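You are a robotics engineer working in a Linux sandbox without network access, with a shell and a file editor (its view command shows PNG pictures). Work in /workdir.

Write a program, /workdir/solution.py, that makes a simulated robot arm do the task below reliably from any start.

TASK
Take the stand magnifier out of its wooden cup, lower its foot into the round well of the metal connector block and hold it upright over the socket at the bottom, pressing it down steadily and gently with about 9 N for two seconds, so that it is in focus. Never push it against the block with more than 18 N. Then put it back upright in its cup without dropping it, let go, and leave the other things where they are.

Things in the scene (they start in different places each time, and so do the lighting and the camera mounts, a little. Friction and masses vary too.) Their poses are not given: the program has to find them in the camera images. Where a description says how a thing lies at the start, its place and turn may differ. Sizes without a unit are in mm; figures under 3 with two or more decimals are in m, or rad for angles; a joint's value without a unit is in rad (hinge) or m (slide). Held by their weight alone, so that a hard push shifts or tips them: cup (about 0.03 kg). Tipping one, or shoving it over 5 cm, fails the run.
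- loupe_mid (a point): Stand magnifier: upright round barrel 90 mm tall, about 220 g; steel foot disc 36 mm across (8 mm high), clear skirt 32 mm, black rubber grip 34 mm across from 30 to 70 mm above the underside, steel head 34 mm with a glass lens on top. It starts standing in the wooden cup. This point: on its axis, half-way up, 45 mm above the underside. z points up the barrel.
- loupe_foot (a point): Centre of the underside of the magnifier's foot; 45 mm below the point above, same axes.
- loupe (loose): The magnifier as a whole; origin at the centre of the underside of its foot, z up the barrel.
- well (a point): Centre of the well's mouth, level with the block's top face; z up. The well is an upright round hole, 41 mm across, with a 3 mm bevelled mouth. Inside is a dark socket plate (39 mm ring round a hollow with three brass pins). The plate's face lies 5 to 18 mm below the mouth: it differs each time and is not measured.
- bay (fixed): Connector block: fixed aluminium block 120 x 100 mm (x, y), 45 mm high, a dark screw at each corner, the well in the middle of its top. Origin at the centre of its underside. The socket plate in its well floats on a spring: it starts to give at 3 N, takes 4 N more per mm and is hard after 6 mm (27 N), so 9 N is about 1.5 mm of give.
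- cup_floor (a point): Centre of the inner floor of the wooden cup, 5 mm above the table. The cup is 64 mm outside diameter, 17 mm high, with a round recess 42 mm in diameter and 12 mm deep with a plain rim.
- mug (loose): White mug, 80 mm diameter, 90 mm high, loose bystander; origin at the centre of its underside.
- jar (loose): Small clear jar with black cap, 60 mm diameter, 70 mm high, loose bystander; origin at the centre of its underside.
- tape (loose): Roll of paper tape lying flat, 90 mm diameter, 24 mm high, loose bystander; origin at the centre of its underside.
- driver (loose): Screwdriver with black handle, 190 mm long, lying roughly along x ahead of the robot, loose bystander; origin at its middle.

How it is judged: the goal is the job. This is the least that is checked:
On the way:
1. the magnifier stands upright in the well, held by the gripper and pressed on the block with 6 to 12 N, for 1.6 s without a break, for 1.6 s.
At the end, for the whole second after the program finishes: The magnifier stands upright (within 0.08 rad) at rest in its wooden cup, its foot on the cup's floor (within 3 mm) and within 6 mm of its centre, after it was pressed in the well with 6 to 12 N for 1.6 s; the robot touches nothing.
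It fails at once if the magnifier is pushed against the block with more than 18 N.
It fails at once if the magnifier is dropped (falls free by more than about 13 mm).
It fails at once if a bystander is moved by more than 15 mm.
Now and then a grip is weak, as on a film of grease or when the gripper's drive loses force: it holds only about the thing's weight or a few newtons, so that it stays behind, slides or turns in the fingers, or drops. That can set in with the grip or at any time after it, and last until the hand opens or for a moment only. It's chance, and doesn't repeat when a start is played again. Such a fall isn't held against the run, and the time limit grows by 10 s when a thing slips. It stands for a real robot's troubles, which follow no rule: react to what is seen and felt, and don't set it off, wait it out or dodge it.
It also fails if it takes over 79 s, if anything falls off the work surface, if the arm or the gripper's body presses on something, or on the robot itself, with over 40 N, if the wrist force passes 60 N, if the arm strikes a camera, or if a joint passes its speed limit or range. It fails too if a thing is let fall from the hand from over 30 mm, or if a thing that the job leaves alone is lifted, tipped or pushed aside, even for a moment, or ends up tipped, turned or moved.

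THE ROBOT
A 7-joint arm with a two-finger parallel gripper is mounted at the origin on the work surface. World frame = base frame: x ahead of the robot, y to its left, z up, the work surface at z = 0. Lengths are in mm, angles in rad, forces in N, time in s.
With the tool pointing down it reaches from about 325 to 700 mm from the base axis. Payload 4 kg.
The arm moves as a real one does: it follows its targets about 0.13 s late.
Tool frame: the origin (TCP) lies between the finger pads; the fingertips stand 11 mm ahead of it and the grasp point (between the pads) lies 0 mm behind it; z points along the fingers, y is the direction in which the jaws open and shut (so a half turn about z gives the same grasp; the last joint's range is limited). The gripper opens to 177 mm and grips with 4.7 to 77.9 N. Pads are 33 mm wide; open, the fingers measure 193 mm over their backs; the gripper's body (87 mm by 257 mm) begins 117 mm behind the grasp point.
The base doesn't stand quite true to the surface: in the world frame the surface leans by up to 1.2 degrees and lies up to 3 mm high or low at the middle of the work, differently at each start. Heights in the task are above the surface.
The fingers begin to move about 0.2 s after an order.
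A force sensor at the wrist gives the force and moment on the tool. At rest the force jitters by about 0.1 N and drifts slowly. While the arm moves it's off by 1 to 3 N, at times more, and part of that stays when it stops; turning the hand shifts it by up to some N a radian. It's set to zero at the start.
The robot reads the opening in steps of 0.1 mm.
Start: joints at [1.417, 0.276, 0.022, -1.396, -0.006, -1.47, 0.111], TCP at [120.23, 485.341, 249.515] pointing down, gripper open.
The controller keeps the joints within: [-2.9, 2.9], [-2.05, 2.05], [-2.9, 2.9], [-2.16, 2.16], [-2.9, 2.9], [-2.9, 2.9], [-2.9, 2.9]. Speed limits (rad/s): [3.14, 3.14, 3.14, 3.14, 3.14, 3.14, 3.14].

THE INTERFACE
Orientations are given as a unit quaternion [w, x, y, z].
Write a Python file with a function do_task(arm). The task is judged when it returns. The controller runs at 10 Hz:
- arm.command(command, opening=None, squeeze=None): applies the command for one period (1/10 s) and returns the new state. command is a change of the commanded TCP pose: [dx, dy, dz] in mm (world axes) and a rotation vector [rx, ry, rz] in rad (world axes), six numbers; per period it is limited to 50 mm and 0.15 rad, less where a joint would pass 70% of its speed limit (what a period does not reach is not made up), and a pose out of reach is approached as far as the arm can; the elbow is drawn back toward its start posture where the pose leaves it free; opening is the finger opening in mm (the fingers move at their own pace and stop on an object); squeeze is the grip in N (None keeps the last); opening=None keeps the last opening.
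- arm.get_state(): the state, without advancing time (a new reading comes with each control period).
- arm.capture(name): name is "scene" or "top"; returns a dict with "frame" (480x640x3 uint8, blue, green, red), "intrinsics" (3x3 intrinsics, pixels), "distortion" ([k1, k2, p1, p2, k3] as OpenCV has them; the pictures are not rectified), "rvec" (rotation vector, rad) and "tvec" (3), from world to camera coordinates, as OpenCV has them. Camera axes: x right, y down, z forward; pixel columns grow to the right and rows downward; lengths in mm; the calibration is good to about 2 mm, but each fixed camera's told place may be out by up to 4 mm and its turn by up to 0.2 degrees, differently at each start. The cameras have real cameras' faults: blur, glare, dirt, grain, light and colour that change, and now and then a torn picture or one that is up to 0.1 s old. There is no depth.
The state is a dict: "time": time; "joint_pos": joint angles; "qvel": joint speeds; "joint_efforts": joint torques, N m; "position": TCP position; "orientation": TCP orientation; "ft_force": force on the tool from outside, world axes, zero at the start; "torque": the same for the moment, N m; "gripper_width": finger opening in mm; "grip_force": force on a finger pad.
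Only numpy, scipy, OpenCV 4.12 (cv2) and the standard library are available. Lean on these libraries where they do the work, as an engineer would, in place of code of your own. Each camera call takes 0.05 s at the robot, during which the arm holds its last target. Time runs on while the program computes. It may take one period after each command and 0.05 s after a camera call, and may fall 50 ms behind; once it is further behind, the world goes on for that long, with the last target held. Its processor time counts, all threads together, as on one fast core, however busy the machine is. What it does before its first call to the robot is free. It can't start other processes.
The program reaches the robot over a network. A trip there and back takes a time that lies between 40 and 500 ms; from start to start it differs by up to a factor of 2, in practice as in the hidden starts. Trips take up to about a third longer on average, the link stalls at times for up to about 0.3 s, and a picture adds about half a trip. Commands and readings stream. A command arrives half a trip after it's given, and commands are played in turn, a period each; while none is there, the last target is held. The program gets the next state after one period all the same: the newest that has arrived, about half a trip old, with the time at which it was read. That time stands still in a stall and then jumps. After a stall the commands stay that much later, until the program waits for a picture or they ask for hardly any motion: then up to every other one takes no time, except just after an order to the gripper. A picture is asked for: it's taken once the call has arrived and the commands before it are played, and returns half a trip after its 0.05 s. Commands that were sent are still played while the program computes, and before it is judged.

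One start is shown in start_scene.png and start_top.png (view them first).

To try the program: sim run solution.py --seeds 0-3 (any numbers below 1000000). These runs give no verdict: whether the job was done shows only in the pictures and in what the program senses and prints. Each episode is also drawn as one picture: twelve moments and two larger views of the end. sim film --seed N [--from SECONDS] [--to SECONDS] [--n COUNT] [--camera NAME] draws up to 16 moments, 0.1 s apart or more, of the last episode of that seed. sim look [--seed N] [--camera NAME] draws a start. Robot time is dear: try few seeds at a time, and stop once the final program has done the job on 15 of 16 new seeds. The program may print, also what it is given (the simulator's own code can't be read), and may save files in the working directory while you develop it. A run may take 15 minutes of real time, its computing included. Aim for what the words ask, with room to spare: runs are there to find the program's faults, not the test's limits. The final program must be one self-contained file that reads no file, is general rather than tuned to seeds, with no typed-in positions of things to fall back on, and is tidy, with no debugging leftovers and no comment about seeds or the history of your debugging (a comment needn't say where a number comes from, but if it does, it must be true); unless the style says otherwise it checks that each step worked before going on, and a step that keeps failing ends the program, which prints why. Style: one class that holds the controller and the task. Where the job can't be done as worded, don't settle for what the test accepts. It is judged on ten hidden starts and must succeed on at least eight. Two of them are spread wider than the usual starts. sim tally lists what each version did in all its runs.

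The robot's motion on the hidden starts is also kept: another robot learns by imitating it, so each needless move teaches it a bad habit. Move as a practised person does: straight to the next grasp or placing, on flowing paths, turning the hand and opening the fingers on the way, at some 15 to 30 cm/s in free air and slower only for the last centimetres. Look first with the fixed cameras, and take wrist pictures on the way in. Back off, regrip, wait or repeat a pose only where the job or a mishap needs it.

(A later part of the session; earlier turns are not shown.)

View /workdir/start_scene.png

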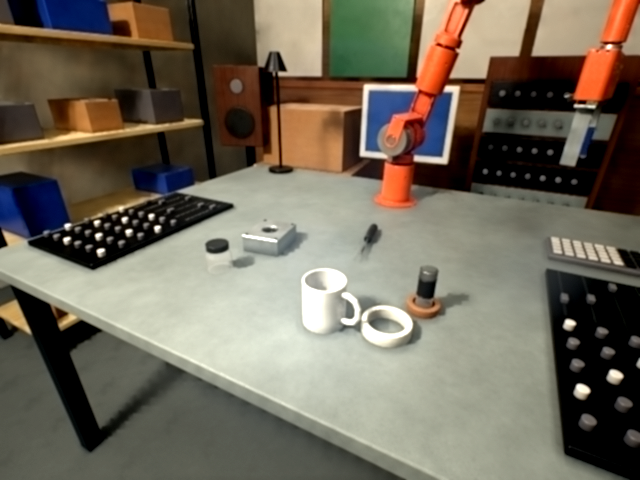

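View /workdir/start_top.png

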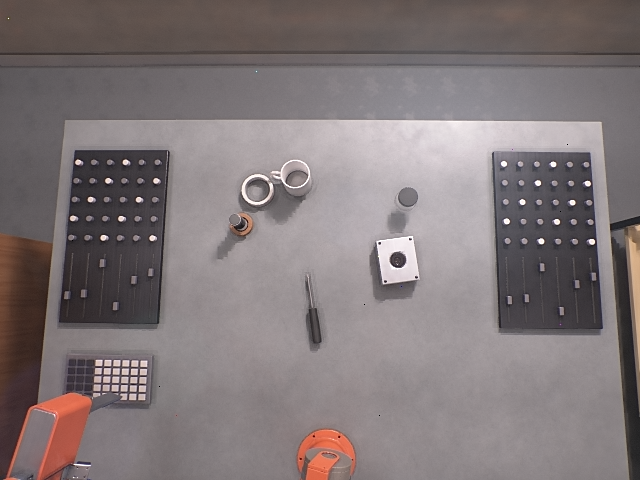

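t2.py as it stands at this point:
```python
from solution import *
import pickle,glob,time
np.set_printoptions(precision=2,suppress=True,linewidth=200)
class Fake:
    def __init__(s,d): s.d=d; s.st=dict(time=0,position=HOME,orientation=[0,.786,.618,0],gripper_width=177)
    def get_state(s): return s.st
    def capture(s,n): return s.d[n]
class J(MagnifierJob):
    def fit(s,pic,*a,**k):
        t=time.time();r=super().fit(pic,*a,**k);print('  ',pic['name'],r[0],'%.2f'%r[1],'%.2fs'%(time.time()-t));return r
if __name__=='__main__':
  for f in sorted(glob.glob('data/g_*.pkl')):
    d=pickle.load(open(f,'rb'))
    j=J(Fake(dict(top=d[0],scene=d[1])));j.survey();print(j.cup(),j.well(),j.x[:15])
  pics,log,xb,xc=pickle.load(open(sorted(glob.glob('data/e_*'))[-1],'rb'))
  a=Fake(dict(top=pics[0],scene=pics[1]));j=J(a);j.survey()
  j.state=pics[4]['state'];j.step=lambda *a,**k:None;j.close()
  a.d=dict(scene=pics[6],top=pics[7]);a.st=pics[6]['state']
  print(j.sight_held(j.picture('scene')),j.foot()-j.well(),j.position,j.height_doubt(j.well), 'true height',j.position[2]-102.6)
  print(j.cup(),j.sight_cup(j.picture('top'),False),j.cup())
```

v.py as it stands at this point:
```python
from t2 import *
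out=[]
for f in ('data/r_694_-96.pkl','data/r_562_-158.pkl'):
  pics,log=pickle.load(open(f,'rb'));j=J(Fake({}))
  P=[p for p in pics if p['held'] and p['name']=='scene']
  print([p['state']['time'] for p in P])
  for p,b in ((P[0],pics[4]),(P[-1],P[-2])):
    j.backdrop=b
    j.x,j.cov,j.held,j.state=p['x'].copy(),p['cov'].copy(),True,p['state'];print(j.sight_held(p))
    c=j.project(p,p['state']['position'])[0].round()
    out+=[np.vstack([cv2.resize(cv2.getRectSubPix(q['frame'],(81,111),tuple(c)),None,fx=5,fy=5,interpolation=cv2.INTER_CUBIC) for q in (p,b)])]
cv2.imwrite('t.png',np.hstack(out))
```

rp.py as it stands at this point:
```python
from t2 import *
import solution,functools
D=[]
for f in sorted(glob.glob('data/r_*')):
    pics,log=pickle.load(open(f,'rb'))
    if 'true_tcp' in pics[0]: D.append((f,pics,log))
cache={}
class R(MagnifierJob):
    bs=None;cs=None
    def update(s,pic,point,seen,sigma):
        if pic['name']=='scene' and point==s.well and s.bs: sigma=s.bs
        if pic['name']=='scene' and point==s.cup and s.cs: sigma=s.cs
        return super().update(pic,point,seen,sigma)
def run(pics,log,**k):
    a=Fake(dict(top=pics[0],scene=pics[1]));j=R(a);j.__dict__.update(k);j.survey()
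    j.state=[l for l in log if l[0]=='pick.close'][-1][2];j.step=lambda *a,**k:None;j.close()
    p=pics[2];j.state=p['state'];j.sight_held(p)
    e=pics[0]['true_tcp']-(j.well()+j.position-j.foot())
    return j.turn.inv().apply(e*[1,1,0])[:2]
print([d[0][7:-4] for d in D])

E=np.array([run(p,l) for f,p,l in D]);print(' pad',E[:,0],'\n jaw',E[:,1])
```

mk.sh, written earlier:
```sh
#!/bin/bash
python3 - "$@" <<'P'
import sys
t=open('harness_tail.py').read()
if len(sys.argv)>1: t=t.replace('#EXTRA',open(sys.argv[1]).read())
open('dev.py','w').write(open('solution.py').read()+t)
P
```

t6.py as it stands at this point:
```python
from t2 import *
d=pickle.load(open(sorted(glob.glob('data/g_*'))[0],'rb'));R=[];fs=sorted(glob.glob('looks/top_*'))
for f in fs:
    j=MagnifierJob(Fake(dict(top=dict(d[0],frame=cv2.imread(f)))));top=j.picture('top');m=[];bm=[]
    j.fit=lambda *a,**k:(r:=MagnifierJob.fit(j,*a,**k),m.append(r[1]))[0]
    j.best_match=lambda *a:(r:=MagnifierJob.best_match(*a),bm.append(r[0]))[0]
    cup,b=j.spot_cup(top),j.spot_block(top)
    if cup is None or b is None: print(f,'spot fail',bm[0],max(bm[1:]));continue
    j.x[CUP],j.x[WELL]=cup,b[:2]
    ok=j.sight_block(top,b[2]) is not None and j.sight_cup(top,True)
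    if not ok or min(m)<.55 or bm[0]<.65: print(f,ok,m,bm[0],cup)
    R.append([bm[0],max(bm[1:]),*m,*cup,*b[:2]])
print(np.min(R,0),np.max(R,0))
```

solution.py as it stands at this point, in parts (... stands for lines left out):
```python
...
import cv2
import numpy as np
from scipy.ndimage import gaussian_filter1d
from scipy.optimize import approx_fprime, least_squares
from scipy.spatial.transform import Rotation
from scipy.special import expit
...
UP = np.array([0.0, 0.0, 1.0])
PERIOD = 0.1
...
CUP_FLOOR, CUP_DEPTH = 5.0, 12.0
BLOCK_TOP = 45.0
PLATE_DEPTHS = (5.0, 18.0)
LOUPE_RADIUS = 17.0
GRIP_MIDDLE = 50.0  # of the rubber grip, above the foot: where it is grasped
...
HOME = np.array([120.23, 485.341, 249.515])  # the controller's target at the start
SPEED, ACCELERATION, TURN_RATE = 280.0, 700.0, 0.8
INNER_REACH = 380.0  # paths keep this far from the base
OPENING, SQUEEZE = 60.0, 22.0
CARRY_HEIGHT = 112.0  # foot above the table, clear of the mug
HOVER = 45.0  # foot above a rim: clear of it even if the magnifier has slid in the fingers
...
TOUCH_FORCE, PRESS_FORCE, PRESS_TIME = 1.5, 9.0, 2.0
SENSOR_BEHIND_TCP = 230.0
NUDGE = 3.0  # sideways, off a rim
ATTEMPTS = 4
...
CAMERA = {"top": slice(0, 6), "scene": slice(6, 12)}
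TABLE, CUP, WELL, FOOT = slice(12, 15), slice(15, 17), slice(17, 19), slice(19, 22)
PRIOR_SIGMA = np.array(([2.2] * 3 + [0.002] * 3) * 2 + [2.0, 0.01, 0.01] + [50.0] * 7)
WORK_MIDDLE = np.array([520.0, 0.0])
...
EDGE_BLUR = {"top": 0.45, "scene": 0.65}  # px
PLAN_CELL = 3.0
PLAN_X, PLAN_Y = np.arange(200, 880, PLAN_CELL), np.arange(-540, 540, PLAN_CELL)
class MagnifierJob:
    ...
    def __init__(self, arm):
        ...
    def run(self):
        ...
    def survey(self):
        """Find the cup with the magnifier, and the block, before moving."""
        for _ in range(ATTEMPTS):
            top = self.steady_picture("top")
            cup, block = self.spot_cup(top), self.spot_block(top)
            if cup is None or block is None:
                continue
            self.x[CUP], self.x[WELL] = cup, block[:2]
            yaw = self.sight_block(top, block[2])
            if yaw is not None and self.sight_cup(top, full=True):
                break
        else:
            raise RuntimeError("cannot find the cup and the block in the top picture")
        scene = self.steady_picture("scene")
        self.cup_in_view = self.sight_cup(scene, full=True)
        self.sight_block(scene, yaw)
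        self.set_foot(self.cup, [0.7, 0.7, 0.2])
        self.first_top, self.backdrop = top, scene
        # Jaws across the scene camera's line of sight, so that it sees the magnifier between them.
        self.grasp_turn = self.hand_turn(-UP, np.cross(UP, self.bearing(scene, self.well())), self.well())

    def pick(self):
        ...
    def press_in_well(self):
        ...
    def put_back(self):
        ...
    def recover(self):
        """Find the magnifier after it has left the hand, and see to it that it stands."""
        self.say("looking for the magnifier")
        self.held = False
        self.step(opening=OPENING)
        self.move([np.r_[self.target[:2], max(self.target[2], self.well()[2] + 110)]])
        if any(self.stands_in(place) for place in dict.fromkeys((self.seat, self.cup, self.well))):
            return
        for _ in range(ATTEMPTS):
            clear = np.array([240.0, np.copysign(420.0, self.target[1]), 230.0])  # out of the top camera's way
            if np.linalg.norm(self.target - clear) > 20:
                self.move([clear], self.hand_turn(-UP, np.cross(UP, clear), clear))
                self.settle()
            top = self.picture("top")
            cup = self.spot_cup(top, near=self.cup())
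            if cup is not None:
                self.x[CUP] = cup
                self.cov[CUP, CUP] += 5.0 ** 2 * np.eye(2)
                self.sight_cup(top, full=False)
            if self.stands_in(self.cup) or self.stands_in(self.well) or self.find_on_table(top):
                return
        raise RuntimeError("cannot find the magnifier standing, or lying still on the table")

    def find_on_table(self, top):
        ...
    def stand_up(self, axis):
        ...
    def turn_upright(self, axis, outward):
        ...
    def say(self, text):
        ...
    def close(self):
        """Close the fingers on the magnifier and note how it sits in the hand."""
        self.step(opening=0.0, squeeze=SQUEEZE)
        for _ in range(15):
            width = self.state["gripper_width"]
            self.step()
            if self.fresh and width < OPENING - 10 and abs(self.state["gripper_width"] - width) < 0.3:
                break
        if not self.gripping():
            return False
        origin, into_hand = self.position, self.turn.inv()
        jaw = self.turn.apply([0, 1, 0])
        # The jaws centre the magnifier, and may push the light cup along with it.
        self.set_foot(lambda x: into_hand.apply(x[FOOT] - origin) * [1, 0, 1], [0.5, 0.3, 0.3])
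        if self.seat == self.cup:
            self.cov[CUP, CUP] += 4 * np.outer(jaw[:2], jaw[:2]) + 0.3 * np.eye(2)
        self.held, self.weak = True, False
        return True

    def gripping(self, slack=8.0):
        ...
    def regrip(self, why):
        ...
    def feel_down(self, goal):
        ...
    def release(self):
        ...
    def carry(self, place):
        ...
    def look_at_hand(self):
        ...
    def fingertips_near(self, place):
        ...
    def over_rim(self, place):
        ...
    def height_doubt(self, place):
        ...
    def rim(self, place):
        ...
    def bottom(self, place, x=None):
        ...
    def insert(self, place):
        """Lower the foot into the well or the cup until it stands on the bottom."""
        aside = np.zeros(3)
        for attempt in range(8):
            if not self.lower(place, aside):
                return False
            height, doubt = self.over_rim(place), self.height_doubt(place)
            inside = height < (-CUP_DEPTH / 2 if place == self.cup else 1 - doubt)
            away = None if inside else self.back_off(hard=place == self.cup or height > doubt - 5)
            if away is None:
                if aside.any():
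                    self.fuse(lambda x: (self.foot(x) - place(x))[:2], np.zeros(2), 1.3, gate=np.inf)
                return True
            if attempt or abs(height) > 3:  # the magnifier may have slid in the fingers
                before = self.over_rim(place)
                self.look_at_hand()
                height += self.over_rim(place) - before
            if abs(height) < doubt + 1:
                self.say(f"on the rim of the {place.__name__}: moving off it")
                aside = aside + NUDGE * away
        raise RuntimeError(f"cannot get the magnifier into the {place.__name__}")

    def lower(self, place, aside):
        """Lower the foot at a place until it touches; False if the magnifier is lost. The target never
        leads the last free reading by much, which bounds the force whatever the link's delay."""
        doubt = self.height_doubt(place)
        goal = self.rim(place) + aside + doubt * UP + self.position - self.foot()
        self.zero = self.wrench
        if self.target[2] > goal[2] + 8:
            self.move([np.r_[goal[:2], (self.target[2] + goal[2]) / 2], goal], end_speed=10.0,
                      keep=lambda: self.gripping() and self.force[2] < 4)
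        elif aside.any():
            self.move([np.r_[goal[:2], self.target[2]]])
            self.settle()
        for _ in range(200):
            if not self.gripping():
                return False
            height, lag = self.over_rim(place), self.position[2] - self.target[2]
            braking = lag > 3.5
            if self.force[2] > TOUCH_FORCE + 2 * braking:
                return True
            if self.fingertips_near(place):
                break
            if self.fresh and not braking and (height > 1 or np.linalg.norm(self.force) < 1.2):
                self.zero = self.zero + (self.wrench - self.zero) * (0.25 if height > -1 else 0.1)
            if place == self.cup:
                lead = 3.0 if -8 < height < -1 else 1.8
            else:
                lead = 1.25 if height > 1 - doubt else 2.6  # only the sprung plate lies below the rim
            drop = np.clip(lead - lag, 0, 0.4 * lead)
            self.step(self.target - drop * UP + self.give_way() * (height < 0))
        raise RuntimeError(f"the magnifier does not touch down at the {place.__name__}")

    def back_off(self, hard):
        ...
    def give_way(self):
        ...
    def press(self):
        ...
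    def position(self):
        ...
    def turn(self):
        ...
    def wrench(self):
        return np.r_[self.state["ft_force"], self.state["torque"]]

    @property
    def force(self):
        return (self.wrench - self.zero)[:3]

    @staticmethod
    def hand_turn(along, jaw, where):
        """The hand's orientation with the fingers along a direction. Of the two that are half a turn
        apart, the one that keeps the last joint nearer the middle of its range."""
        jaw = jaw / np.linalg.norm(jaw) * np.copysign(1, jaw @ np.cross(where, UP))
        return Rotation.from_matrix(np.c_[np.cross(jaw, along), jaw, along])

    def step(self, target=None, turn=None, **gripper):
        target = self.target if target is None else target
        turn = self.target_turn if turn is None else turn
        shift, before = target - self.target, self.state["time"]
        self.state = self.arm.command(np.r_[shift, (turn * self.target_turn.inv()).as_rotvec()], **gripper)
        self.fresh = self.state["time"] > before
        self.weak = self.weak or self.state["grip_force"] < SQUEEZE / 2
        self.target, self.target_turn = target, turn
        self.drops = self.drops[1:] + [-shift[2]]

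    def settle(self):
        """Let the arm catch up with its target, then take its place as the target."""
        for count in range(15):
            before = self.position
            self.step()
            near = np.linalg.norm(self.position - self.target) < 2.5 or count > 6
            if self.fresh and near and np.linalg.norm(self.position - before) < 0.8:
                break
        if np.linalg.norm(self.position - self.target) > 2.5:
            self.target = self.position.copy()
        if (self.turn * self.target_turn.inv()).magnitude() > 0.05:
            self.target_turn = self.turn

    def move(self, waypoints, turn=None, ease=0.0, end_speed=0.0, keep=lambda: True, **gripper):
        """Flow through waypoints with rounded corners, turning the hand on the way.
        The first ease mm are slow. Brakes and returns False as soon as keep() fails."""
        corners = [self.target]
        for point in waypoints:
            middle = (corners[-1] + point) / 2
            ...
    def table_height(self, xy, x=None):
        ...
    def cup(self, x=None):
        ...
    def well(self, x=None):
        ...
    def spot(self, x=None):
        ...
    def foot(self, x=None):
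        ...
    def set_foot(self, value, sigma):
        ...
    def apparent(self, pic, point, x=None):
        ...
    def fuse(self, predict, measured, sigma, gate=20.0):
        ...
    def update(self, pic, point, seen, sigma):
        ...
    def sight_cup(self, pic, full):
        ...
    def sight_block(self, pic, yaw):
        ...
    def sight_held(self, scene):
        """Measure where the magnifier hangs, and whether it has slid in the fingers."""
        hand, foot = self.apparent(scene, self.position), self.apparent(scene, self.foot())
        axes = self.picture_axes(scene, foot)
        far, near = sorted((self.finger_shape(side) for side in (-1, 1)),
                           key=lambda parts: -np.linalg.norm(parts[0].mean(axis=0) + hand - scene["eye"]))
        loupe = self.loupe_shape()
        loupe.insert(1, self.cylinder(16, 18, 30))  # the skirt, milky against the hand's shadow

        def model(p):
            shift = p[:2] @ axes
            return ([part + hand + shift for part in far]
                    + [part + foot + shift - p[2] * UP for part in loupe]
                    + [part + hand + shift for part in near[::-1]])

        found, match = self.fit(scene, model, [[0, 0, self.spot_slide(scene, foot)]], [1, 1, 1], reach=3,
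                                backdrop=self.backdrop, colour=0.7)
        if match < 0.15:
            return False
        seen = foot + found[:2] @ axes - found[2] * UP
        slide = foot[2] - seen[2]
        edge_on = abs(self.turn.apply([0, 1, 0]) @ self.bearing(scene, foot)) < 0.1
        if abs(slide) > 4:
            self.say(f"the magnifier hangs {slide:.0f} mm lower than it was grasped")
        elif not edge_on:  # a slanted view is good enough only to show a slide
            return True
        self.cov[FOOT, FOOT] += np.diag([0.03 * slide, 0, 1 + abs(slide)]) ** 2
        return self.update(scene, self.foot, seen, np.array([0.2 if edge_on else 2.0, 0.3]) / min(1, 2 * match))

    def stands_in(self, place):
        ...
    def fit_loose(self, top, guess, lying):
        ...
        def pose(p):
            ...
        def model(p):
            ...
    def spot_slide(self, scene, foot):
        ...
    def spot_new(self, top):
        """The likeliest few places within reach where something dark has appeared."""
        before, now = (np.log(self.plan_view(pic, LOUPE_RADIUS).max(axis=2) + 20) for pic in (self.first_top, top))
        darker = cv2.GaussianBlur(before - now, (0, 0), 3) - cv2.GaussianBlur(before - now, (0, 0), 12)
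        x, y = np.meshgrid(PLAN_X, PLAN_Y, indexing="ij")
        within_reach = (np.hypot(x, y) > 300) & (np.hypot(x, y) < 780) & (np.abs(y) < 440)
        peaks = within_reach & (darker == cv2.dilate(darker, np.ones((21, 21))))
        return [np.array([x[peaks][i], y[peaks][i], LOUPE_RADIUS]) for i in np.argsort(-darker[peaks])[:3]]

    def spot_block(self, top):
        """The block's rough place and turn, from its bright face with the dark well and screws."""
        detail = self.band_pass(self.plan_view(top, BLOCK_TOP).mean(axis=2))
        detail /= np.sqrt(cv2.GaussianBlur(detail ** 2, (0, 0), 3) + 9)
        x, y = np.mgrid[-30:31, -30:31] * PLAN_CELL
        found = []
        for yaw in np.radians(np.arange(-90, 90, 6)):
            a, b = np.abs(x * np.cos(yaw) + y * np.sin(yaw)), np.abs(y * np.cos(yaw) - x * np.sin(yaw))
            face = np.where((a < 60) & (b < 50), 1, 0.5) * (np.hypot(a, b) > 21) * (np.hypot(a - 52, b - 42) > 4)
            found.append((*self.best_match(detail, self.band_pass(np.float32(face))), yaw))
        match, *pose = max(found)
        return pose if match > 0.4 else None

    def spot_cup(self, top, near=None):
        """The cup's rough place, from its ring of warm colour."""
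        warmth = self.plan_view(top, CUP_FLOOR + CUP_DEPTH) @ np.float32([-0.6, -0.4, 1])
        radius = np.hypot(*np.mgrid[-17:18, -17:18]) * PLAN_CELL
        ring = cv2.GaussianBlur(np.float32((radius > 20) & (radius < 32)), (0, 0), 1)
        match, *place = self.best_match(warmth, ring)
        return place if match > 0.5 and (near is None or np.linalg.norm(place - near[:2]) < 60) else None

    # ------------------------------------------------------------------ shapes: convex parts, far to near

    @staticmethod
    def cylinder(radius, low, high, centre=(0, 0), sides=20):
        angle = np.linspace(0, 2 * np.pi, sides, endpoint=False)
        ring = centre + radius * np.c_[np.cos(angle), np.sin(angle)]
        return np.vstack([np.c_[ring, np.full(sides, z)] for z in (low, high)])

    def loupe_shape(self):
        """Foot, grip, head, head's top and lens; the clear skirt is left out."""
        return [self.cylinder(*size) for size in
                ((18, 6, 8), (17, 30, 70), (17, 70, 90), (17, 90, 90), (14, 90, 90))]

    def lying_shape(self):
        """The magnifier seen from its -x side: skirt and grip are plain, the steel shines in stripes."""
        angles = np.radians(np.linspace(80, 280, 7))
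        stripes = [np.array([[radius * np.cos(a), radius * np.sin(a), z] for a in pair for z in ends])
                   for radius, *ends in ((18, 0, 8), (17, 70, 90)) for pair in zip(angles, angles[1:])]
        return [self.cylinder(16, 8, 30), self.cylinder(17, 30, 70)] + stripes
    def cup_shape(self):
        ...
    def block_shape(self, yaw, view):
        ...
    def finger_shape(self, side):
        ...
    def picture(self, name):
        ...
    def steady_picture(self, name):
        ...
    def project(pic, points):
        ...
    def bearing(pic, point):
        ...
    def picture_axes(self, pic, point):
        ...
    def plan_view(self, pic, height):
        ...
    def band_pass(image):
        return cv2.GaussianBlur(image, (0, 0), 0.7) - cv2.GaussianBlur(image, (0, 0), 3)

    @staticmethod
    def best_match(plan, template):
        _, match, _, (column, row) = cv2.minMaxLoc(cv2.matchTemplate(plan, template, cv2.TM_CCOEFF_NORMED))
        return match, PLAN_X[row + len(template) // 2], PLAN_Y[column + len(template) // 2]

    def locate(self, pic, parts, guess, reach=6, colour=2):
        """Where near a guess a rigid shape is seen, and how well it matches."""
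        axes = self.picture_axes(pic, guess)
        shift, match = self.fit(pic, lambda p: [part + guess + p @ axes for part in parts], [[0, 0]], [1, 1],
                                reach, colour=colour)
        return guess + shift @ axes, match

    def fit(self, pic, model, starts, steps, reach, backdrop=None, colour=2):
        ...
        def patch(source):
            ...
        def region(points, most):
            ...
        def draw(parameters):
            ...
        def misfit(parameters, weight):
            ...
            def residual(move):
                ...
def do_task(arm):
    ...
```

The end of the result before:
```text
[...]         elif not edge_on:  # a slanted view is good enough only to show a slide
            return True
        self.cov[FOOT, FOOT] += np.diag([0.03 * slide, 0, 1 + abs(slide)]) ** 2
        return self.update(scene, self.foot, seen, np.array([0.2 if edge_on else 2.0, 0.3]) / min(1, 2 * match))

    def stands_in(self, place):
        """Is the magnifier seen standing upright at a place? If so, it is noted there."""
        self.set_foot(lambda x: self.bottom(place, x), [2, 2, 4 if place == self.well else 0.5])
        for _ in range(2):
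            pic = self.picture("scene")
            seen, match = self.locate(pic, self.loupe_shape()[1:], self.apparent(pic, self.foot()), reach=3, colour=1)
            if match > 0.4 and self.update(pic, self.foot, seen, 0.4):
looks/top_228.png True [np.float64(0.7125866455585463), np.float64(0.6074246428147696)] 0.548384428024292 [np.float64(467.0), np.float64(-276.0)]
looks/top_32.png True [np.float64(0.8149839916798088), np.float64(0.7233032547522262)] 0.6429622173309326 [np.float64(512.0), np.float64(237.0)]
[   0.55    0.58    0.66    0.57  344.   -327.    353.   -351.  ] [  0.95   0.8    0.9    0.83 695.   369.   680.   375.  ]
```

```bash
cd /workdir; python3 - <<'E'
s=open('solution.py').read()
def rep(a,b,new):
    global s
    i=s.index(a);j=s.index(b,i);s=s[:i]+new+s[j:]
def sub(a,b):
    global s
    assert a in s,a
    s=s.replace(a,b)
rep("    def spot_cup","    # ------------------------------------------------------------------ shapes",'''    def spot_cup(self, top):
        """The cup's rough place: of the best rings of warm colour, the one most like a cup in shape."""
        warmth = self.plan_view(top, CUP_FLOOR + CUP_DEPTH) @ np.float32([-0.6, -0.4, 1])
        radius = np.hypot(*np.mgrid[-17:18, -17:18]) * PLAN_CELL
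        ring = cv2.GaussianBlur(np.float32((radius > 20) & (radius < 32)), (0, 0), 1)
        rings = self.peaks(self.match_map(warmth, ring), 3)
        places = [place for match, place in rings if match > rings[0][0] - 0.2]
        if len(places) == 1:
            return places[0]
        parts = self.cup_shape() + self.loupe_shape()
        return max(places, key=lambda place: self.locate(top, parts, np.r_[place, CUP_FLOOR], 3, colour=6)[1])

''')
rep("    @staticmethod\n    def best_match","    def locate",'''    @staticmethod
    def match_map(plan, template):
        return np.pad(cv2.matchTemplate(plan, template, cv2.TM_CCOEFF_NORMED), len(template) // 2)

    @staticmethod
    def peaks(plan, count):
        """The highest peaks of a map over the plan view, each as its value and its place."""
        rows, columns = np.nonzero(plan == cv2.dilate(plan, np.ones((21, 21))))
        return [(plan[rows[i], columns[i]], np.array([PLAN_X[rows[i]], PLAN_Y[columns[i]]]))
                for i in np.argsort(-plan[rows, columns])[:count]]

''')
sub('''            found.append((*self.best_match(detail, self.band_pass(np.float32(face))), yaw))
        match, *pose = max(found)
        return pose if match > 0.4 else None''','''            found.append((self.match_map(detail, self.band_pass(np.float32(face))), yaw))
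        matches, yaw = max(found, key=lambda each: each[0].max())
        return self.peaks(matches, 1)[0][1], yaw''')
rep("        peaks = within_reach &","    def spot_block",'''        return [np.r_[place, LOUPE_RADIUS] for _, place in self.peaks(darker * within_reach, 3)]

''')
rep("            cup, block = self.spot_cup(top)","            if yaw is not None",'''            self.x[CUP] = self.spot_cup(top)
            self.x[WELL], yaw = self.spot_block(top)
            self.cov = np.diag(PRIOR_SIGMA ** 2)
            yaw = self.sight_block(top, yaw)
''')
sub('''            cup = self.spot_cup(top, near=self.cup())
            if cup is not None:
''','''            cup = self.spot_cup(top)
            if np.linalg.norm(cup - self.x[CUP]) < 60:  # the fall may have shifted it
''')
rep("    def settle(self):","    def move(",'''    def settle(self):
        """Let the arm catch up with its target. If it never does, the target was cut short: take the arm's pose."""
        for _ in range(22):
            before = self.position
            self.step()
            slow = self.fresh and np.linalg.norm(self.position - before) < 0.8
            if slow and np.linalg.norm(self.position - self.target) < 2.5:
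                break
        else:
            self.target = self.position.copy()
        if (self.turn * self.target_turn.inv()).magnitude() > 0.05:
            self.target_turn = self.turn

''')
sub('''        for _ in range(200):
            if not self.gripping():
                return False
            height, lag = self.over_rim(place), self.position[2] - self.target[2]
''','''        heights, slack = [], 0.0
        for _ in range(200):
            if not self.gripping():
                return False
            heights.append(height := self.over_rim(place))
            if len(heights) > 15 and heights[-15] - height < 0.2:
                slack += 0.1  # the arm rests above its target
            lag = self.position[2] - self.target[2] - slack
''')
open('solution.py','w').write(s)
E
awk 'length>120{print FILENAME": "FNR}' solution.py
cat > t6.py <<'E'
from t2 import *
d=pickle.load(open(sorted(glob.glob('data/g_*'))[0],'rb'));R=[];fs=sorted(glob.glob('looks/top_*'))
for f in fs:
    j=MagnifierJob(Fake(dict(top=dict(d[0],frame=cv2.imread(f)))));top=j.picture('top');m=[]
    j.fit=lambda *a,**k:(r:=MagnifierJob.fit(j,*a,**k),m.append(r[1]))[0]
    j.x[CUP]=j.spot_cup(top);j.x[WELL],y=j.spot_block(top)
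    ok=j.sight_block(top,y) is not None and j.sight_cup(top,True)
    if not ok or len(m)>2: print(f,ok,np.array(m),j.x[CUP])
    R.append([int(f[10:-4]),np.hypot(*j.x[CUP]),np.hypot(*j.x[WELL]),*m[-2:]])
R=np.array(R);print(R.min(0))
for k in(1,2):print(R[R[:,k].argsort()[[0,1,-2,-1]]])
E
OMP_NUM_THREADS=1 python3 t6.py
```

```text
looks/top_228.png True [0.72 0.09 0.19 0.71 0.61] [ 465.1  -276.79]
looks/top_37.png True [0.82 0.4  0.88 0.64] [465.14 174.5 ]
[ 10.   391.58 415.2    0.66   0.57]
[[276.   391.58 506.28   0.81   0.6 ]
 [263.   396.81 631.87   0.82   0.7 ]
 [ 47.   699.34 634.66   0.83   0.79]
 [243.   722.52 472.03   0.66   0.77]]
[[231.   639.42 415.2    0.87   0.8 ]
 [214.   670.22 416.29   0.85   0.78]
 [ 18.   636.64 705.61   0.85   0.73]
 [ 41.   510.99 725.34   0.8    0.68]]
```

```bash
cd /workdir; python3 -c "import solution"; grep -n "best_match\|near=" solution.py; ./mk.sh; for s in 243 276 228; do sim run dev.py --seeds $s; done
```

```text
seed 243: ran (25.71 s, 0.48 s of it while the program computed)
  peaks (forces smoothed over 0.04 s; joint_speed as a share of its limit): {'wrist_N': 9.22, 'joint_speed': 0.25}
  printed:
      9.1 s: the magnifier hangs -5 mm lower than it was grasped
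       touch 12.8 well True [ 0.29 -0.15 -4.49] [-0.69  0.88  3.19] doubt 4.3
     15.7 s: pressed with 9.4 N for 2.0 s
       touch 22.6 cup True [-0.01  0.    4.52] [-0.23  0.53  1.64] doubt 4.8
     24.4 s: the magnifier is back in its cup
    data/r_612_340.pkl [612.68 340.17   8.6 ] [ 408.97 -256.71   42.39]
seed 243 drawn, picture: /workdir/pics/film_31_243.png
1 run
seed 276: ran (26.67 s, 0.4 s of it while the program computed)
  peaks (forces smoothed over 0.04 s; joint_speed as a share of its limit): {'wrist_N': 12.45, 'joint_speed': 0.26}
  printed:
       touch 13.6 well True [ 0.09  0.07 -9.3 ] [-0.41  0.26  3.33] doubt 3.6
     16.0 s: pressed with 8.4 N for 2.0 s
       touch 23.4 cup True [ 0.18 -0.11  0.89] [-0.84  0.71  7.2 ] doubt 3.3
     25.3 s: the magnifier is back in its cup
    data/r_369_-217.pkl [ 369.21 -217.47    5.85] [529.14  47.5   44.43]
seed 276 drawn, picture: /workdir/pics/film_32_276.png
1 run
seed 228: ran (27.18 s, 0.61 s of it while the program computed)
  peaks (forces smoothed over 0.04 s; joint_speed as a share of its limit): {'wrist_N': 7.92, 'joint_speed': 0.24}
  printed:
       touch 14.5 well True [  0.     0.1  -14.08] [-0.05  0.09  2.24] doubt 6.9
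     17.4 s: pressed with 9.3 N for 2.1 s
       touch 23.9 cup True [ 0.11 -0.05 -0.23] [0.5  0.55 1.57] doubt 3.0
     25.9 s: the magnifier is back in its cup
    data/r_459_-275.pkl [ 459.4  -275.59    5.63] [432.98  70.36  45.13]
seed 228 drawn, picture: /workdir/pics/film_33_228.png
1 run
```

```bash
cd /workdir; cat > v.py <<'E'
from t2 import *
pics,log=pickle.load(open('data/r_612_340.pkl','rb'));out=[]
class V(MagnifierJob):
    def fit(s,pic,model,*a,**k):
        r=super().fit(pic,model,*a,**k);print(pic['name'],a[0],r)
        pts=s.project(pic,np.vstack(model(r[0])));c=np.round((pts.min(0)+pts.max(0))/2);Z=4;W,H=80,120
        im=cv2.resize(cv2.getRectSubPix(pic['frame'],(W+1,H+1),tuple(c)),None,fx=Z,fy=Z,interpolation=cv2.INTER_CUBIC);im2=im.copy()
        for p in model(r[0]):
            q=(s.project(pic,p)-c+[W/2+.5,H/2+.5])*Z-.5
            cv2.polylines(im2,[cv2.convexHull(np.int32(q*16))],True,(0,255,0),1,cv2.LINE_AA,4)
        out.append(np.vstack([im,im2])); return r
j=V(Fake(dict(top=pics[0],scene=pics[3])));j.survey();print(j.x[:15]*np.r_[[1,1,1,1e3,1e3,1e3]*2,1,1e3,1e3])
for p in pics:
    if p['held'] and p['name']=='scene':
        j.x,j.cov,j.held,j.state=p['x'].copy(),p['cov'].copy(),True,p['state'];print(p['state']['time'],j.x[FOOT])
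        if j.over_rim(j.well)<0 and np.linalg.norm(j.foot()-j.well())<30: j.backdrop=p;continue
        j.sight_held(p);print(j.x[FOOT])
cv2.imwrite('t.png',np.hstack(out))
print([l[2]['position'] for l in log if l[0]=='close.step'][-1],[l[2]['position'] for l in log if l[0]=='release.step'][0])
E
OMP_NUM_THREADS=1 python3 v.py
```

View /workdir/t.png

```text
top [[0, 0, np.float64(0.3141592653589793)]] (array([0.38, 1.2 , 0.34]), np.float64(0.6666513260416376))
top [[0, 0]] (array([1.66, 4.16]), np.float64(0.7654048048047152))
scene [[0, 0]] (array([-1.98,  4.29]), np.float64(0.6100047302069815))
scene [[0, 0]] (array([-2.1 , -2.79]), np.float64(0.5943210218316939))
[-0.11  0.25 -0.16  0.23  0.09 -0.38  0.11 -0.24  0.41  0.19  0.11  0.57  0.2   2.96  8.98]
9.0583 [ 0.33 -0.   48.29]
scene [[0, 0, np.float64(-6.0)]] (array([2.87, 5.74, 0.82]), np.float64(0.861333705741649))
  9.1 s: the magnifier hangs -5 mm lower than it was grasped
[ 0.26 -0.04 43.74]
14.875 [ 0.04 -0.04 43.79]
19.825 [ 0.04 -0.04 43.79]
scene [[0, 0, np.float64(1.0)]] (array([-0.31,  1.74,  2.98]), np.float64(0.6139590399161738))
[ 0.04 -0.04 43.79]
Traceback (most recent call last):
  File "/workdir/v.py", line 19, in <module>
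    print([l[2]['position'] for l in log if l[0]=='close.step'][-1],[l[2]['position'] for l in log if l[0]=='release.step'][0])
          ~~~~~~~~~~~~~~~~~~~~~~~~~~~~~~~~~~~~~~~~~~~~~~~~~~~~~^^^^
IndexError: list index out of range
```

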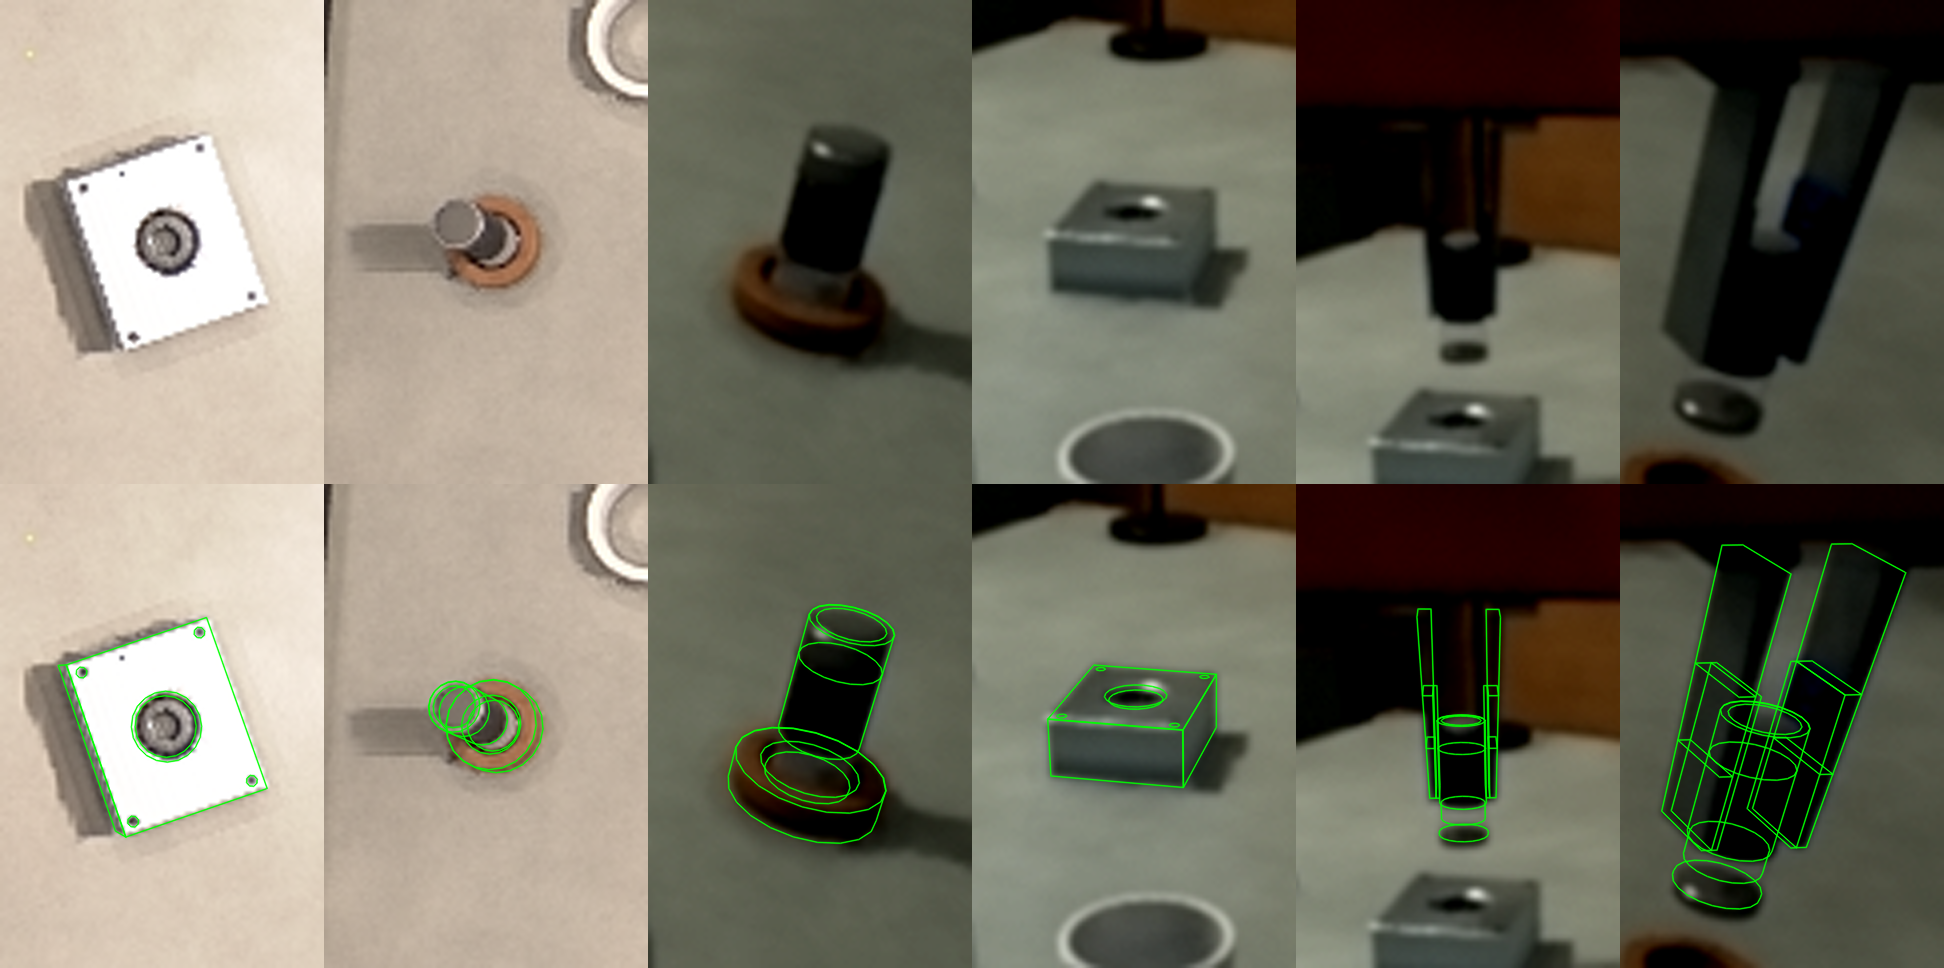

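```bash
cd /workdir; python3 - <<'E'
s=open('solution.py').read()
def sub(a,b):
    global s
    assert a in s,a
    s=s.replace(a,b)
sub('''        if abs(slide) > 4:
            self.say(f"the magnifier hangs {slide:.0f} mm lower than it was grasped")
        elif not edge_on:  # a slanted view is good enough only to show a slide
            return True
        self.cov[FOOT, FOOT] += np.diag([0.03 * slide, 0, 1 + abs(slide)]) ** 2
''','''        if min(slide, found[2]) > 4:  # lower than thought, and lower against the fingers too
            self.say(f"the magnifier has slid {slide:.0f} mm in the fingers")
            self.cov[FOOT, FOOT] += np.diag([0.03 * slide, 0, slide]) ** 2
        elif not edge_on:  # a slanted view is good enough only to show a slide
            return True
''')
sub("[0.5, 0.3, 0.3])\n        if self.seat","[0.5, 0.3, 0.6])\n        if self.seat")
sub("if abs(height) < doubt + 1:","if abs(height) < doubt + 3:")
open('solution.py','w').write(s)
E
export OMP_NUM_THREADS=1; sed -i '$d' v.py; python3 v.py | tail -7; python3 rp.py; ./mk.sh; sim run dev.py --seeds 243; sim run solution.py --seeds 1000-1003
```

```text
9.0583 [ 0.33 -0.   48.29]
scene [[0, 0, np.float64(-6.0)]] (array([2.87, 5.74, 0.82]), np.float64(0.861333705741649))
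[ 2.06 -0.04 45.87]
14.875 [ 0.04 -0.04 43.79]
19.825 [ 0.04 -0.04 43.79]
scene [[0, 0, np.float64(1.0)]] (array([-0.31,  1.74,  2.98]), np.float64(0.6139590399161738))
[ 0.04 -0.04 43.79]
['460_-223', '474_-324', '478_-273', '537_239', '561_138', '594_133', '594_283']
 pad [-0.73 -0.19 -1.07 -0.09  1.86  0.81  0.29] 
 jaw [-0.92  0.38 -0.07  0.1  -0.27 -0.96  2.32]
seed 243: ran (25.22 s, 0.57 s of it while the program computed)
  peaks (forces smoothed over 0.04 s; joint_speed as a share of its limit): {'wrist_N': 8.98, 'joint_speed': 0.25}
  printed:
       touch 12.7 well True [ 0.13 -0.05 -6.34] [-0.34  0.09  3.67] doubt 4.1
     14.9 s: pressed with 9.4 N for 2.0 s
       touch 22.1 cup True [ 0.01 -0.    0.44] [-0.25  0.04  1.94] doubt 2.2
     23.9 s: the magnifier is back in its cup
    data/r_614_339.pkl [614.7  339.97  10.11] [ 410.68 -256.27   41.69]
seed 243 drawn, picture: /workdir/pics/film_34_243.png
1 run
seed 1000: ran (24.67 s, 0.4 s of it while the program computed)
  peaks (forces smoothed over 0.04 s; joint_speed as a share of its limit): {'wrist_N': 8.47, 'joint_speed': 0.27}
  printed:
     14.3 s: pressed with 8.3 N for 2.1 s
     23.3 s: the magnifier is back in its cup
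seed 1001: ran (28.54 s, 0.38 s of it while the program computed)
  peaks (forces smoothed over 0.04 s; joint_speed as a share of its limit): {'wrist_N': 7.85, 'joint_speed': 0.26}
  printed:
     17.8 s: pressed with 8.9 N for 2.1 s
     27.2 s: the magnifier is back in its cup
seed 1002: ran (24.36 s, 0.39 s of it while the program computed)
  peaks (forces smoothed over 0.04 s; joint_speed as a share of its limit): {'wrist_N': 8.68, 'joint_speed': 0.2}
  printed:
     13.8 s: pressed with 9.2 N for 2.0 s
     23.0 s: the magnifier is back in its cup
seed 1003: ran (24.04 s, 0.36 s of it while the program computed)
  peaks (forces smoothed over 0.04 s; joint_speed as a share of its limit): {'wrist_N': 7.77, 'joint_speed': 0.2}
  printed:
     14.1 s: pressed with 8.9 N for 2.0 s
     22.7 s: the magnifier is back in its cup
seed 1000 drawn, picture: /workdir/pics/film_38_1000.png
seed 1001 drawn, picture: /workdir/pics/film_38_1001.png
seed 1002 drawn, picture: /workdir/pics/film_38_1002.png
seed 1003 drawn, picture: /workdir/pics/film_38_1003.png
4 run
```

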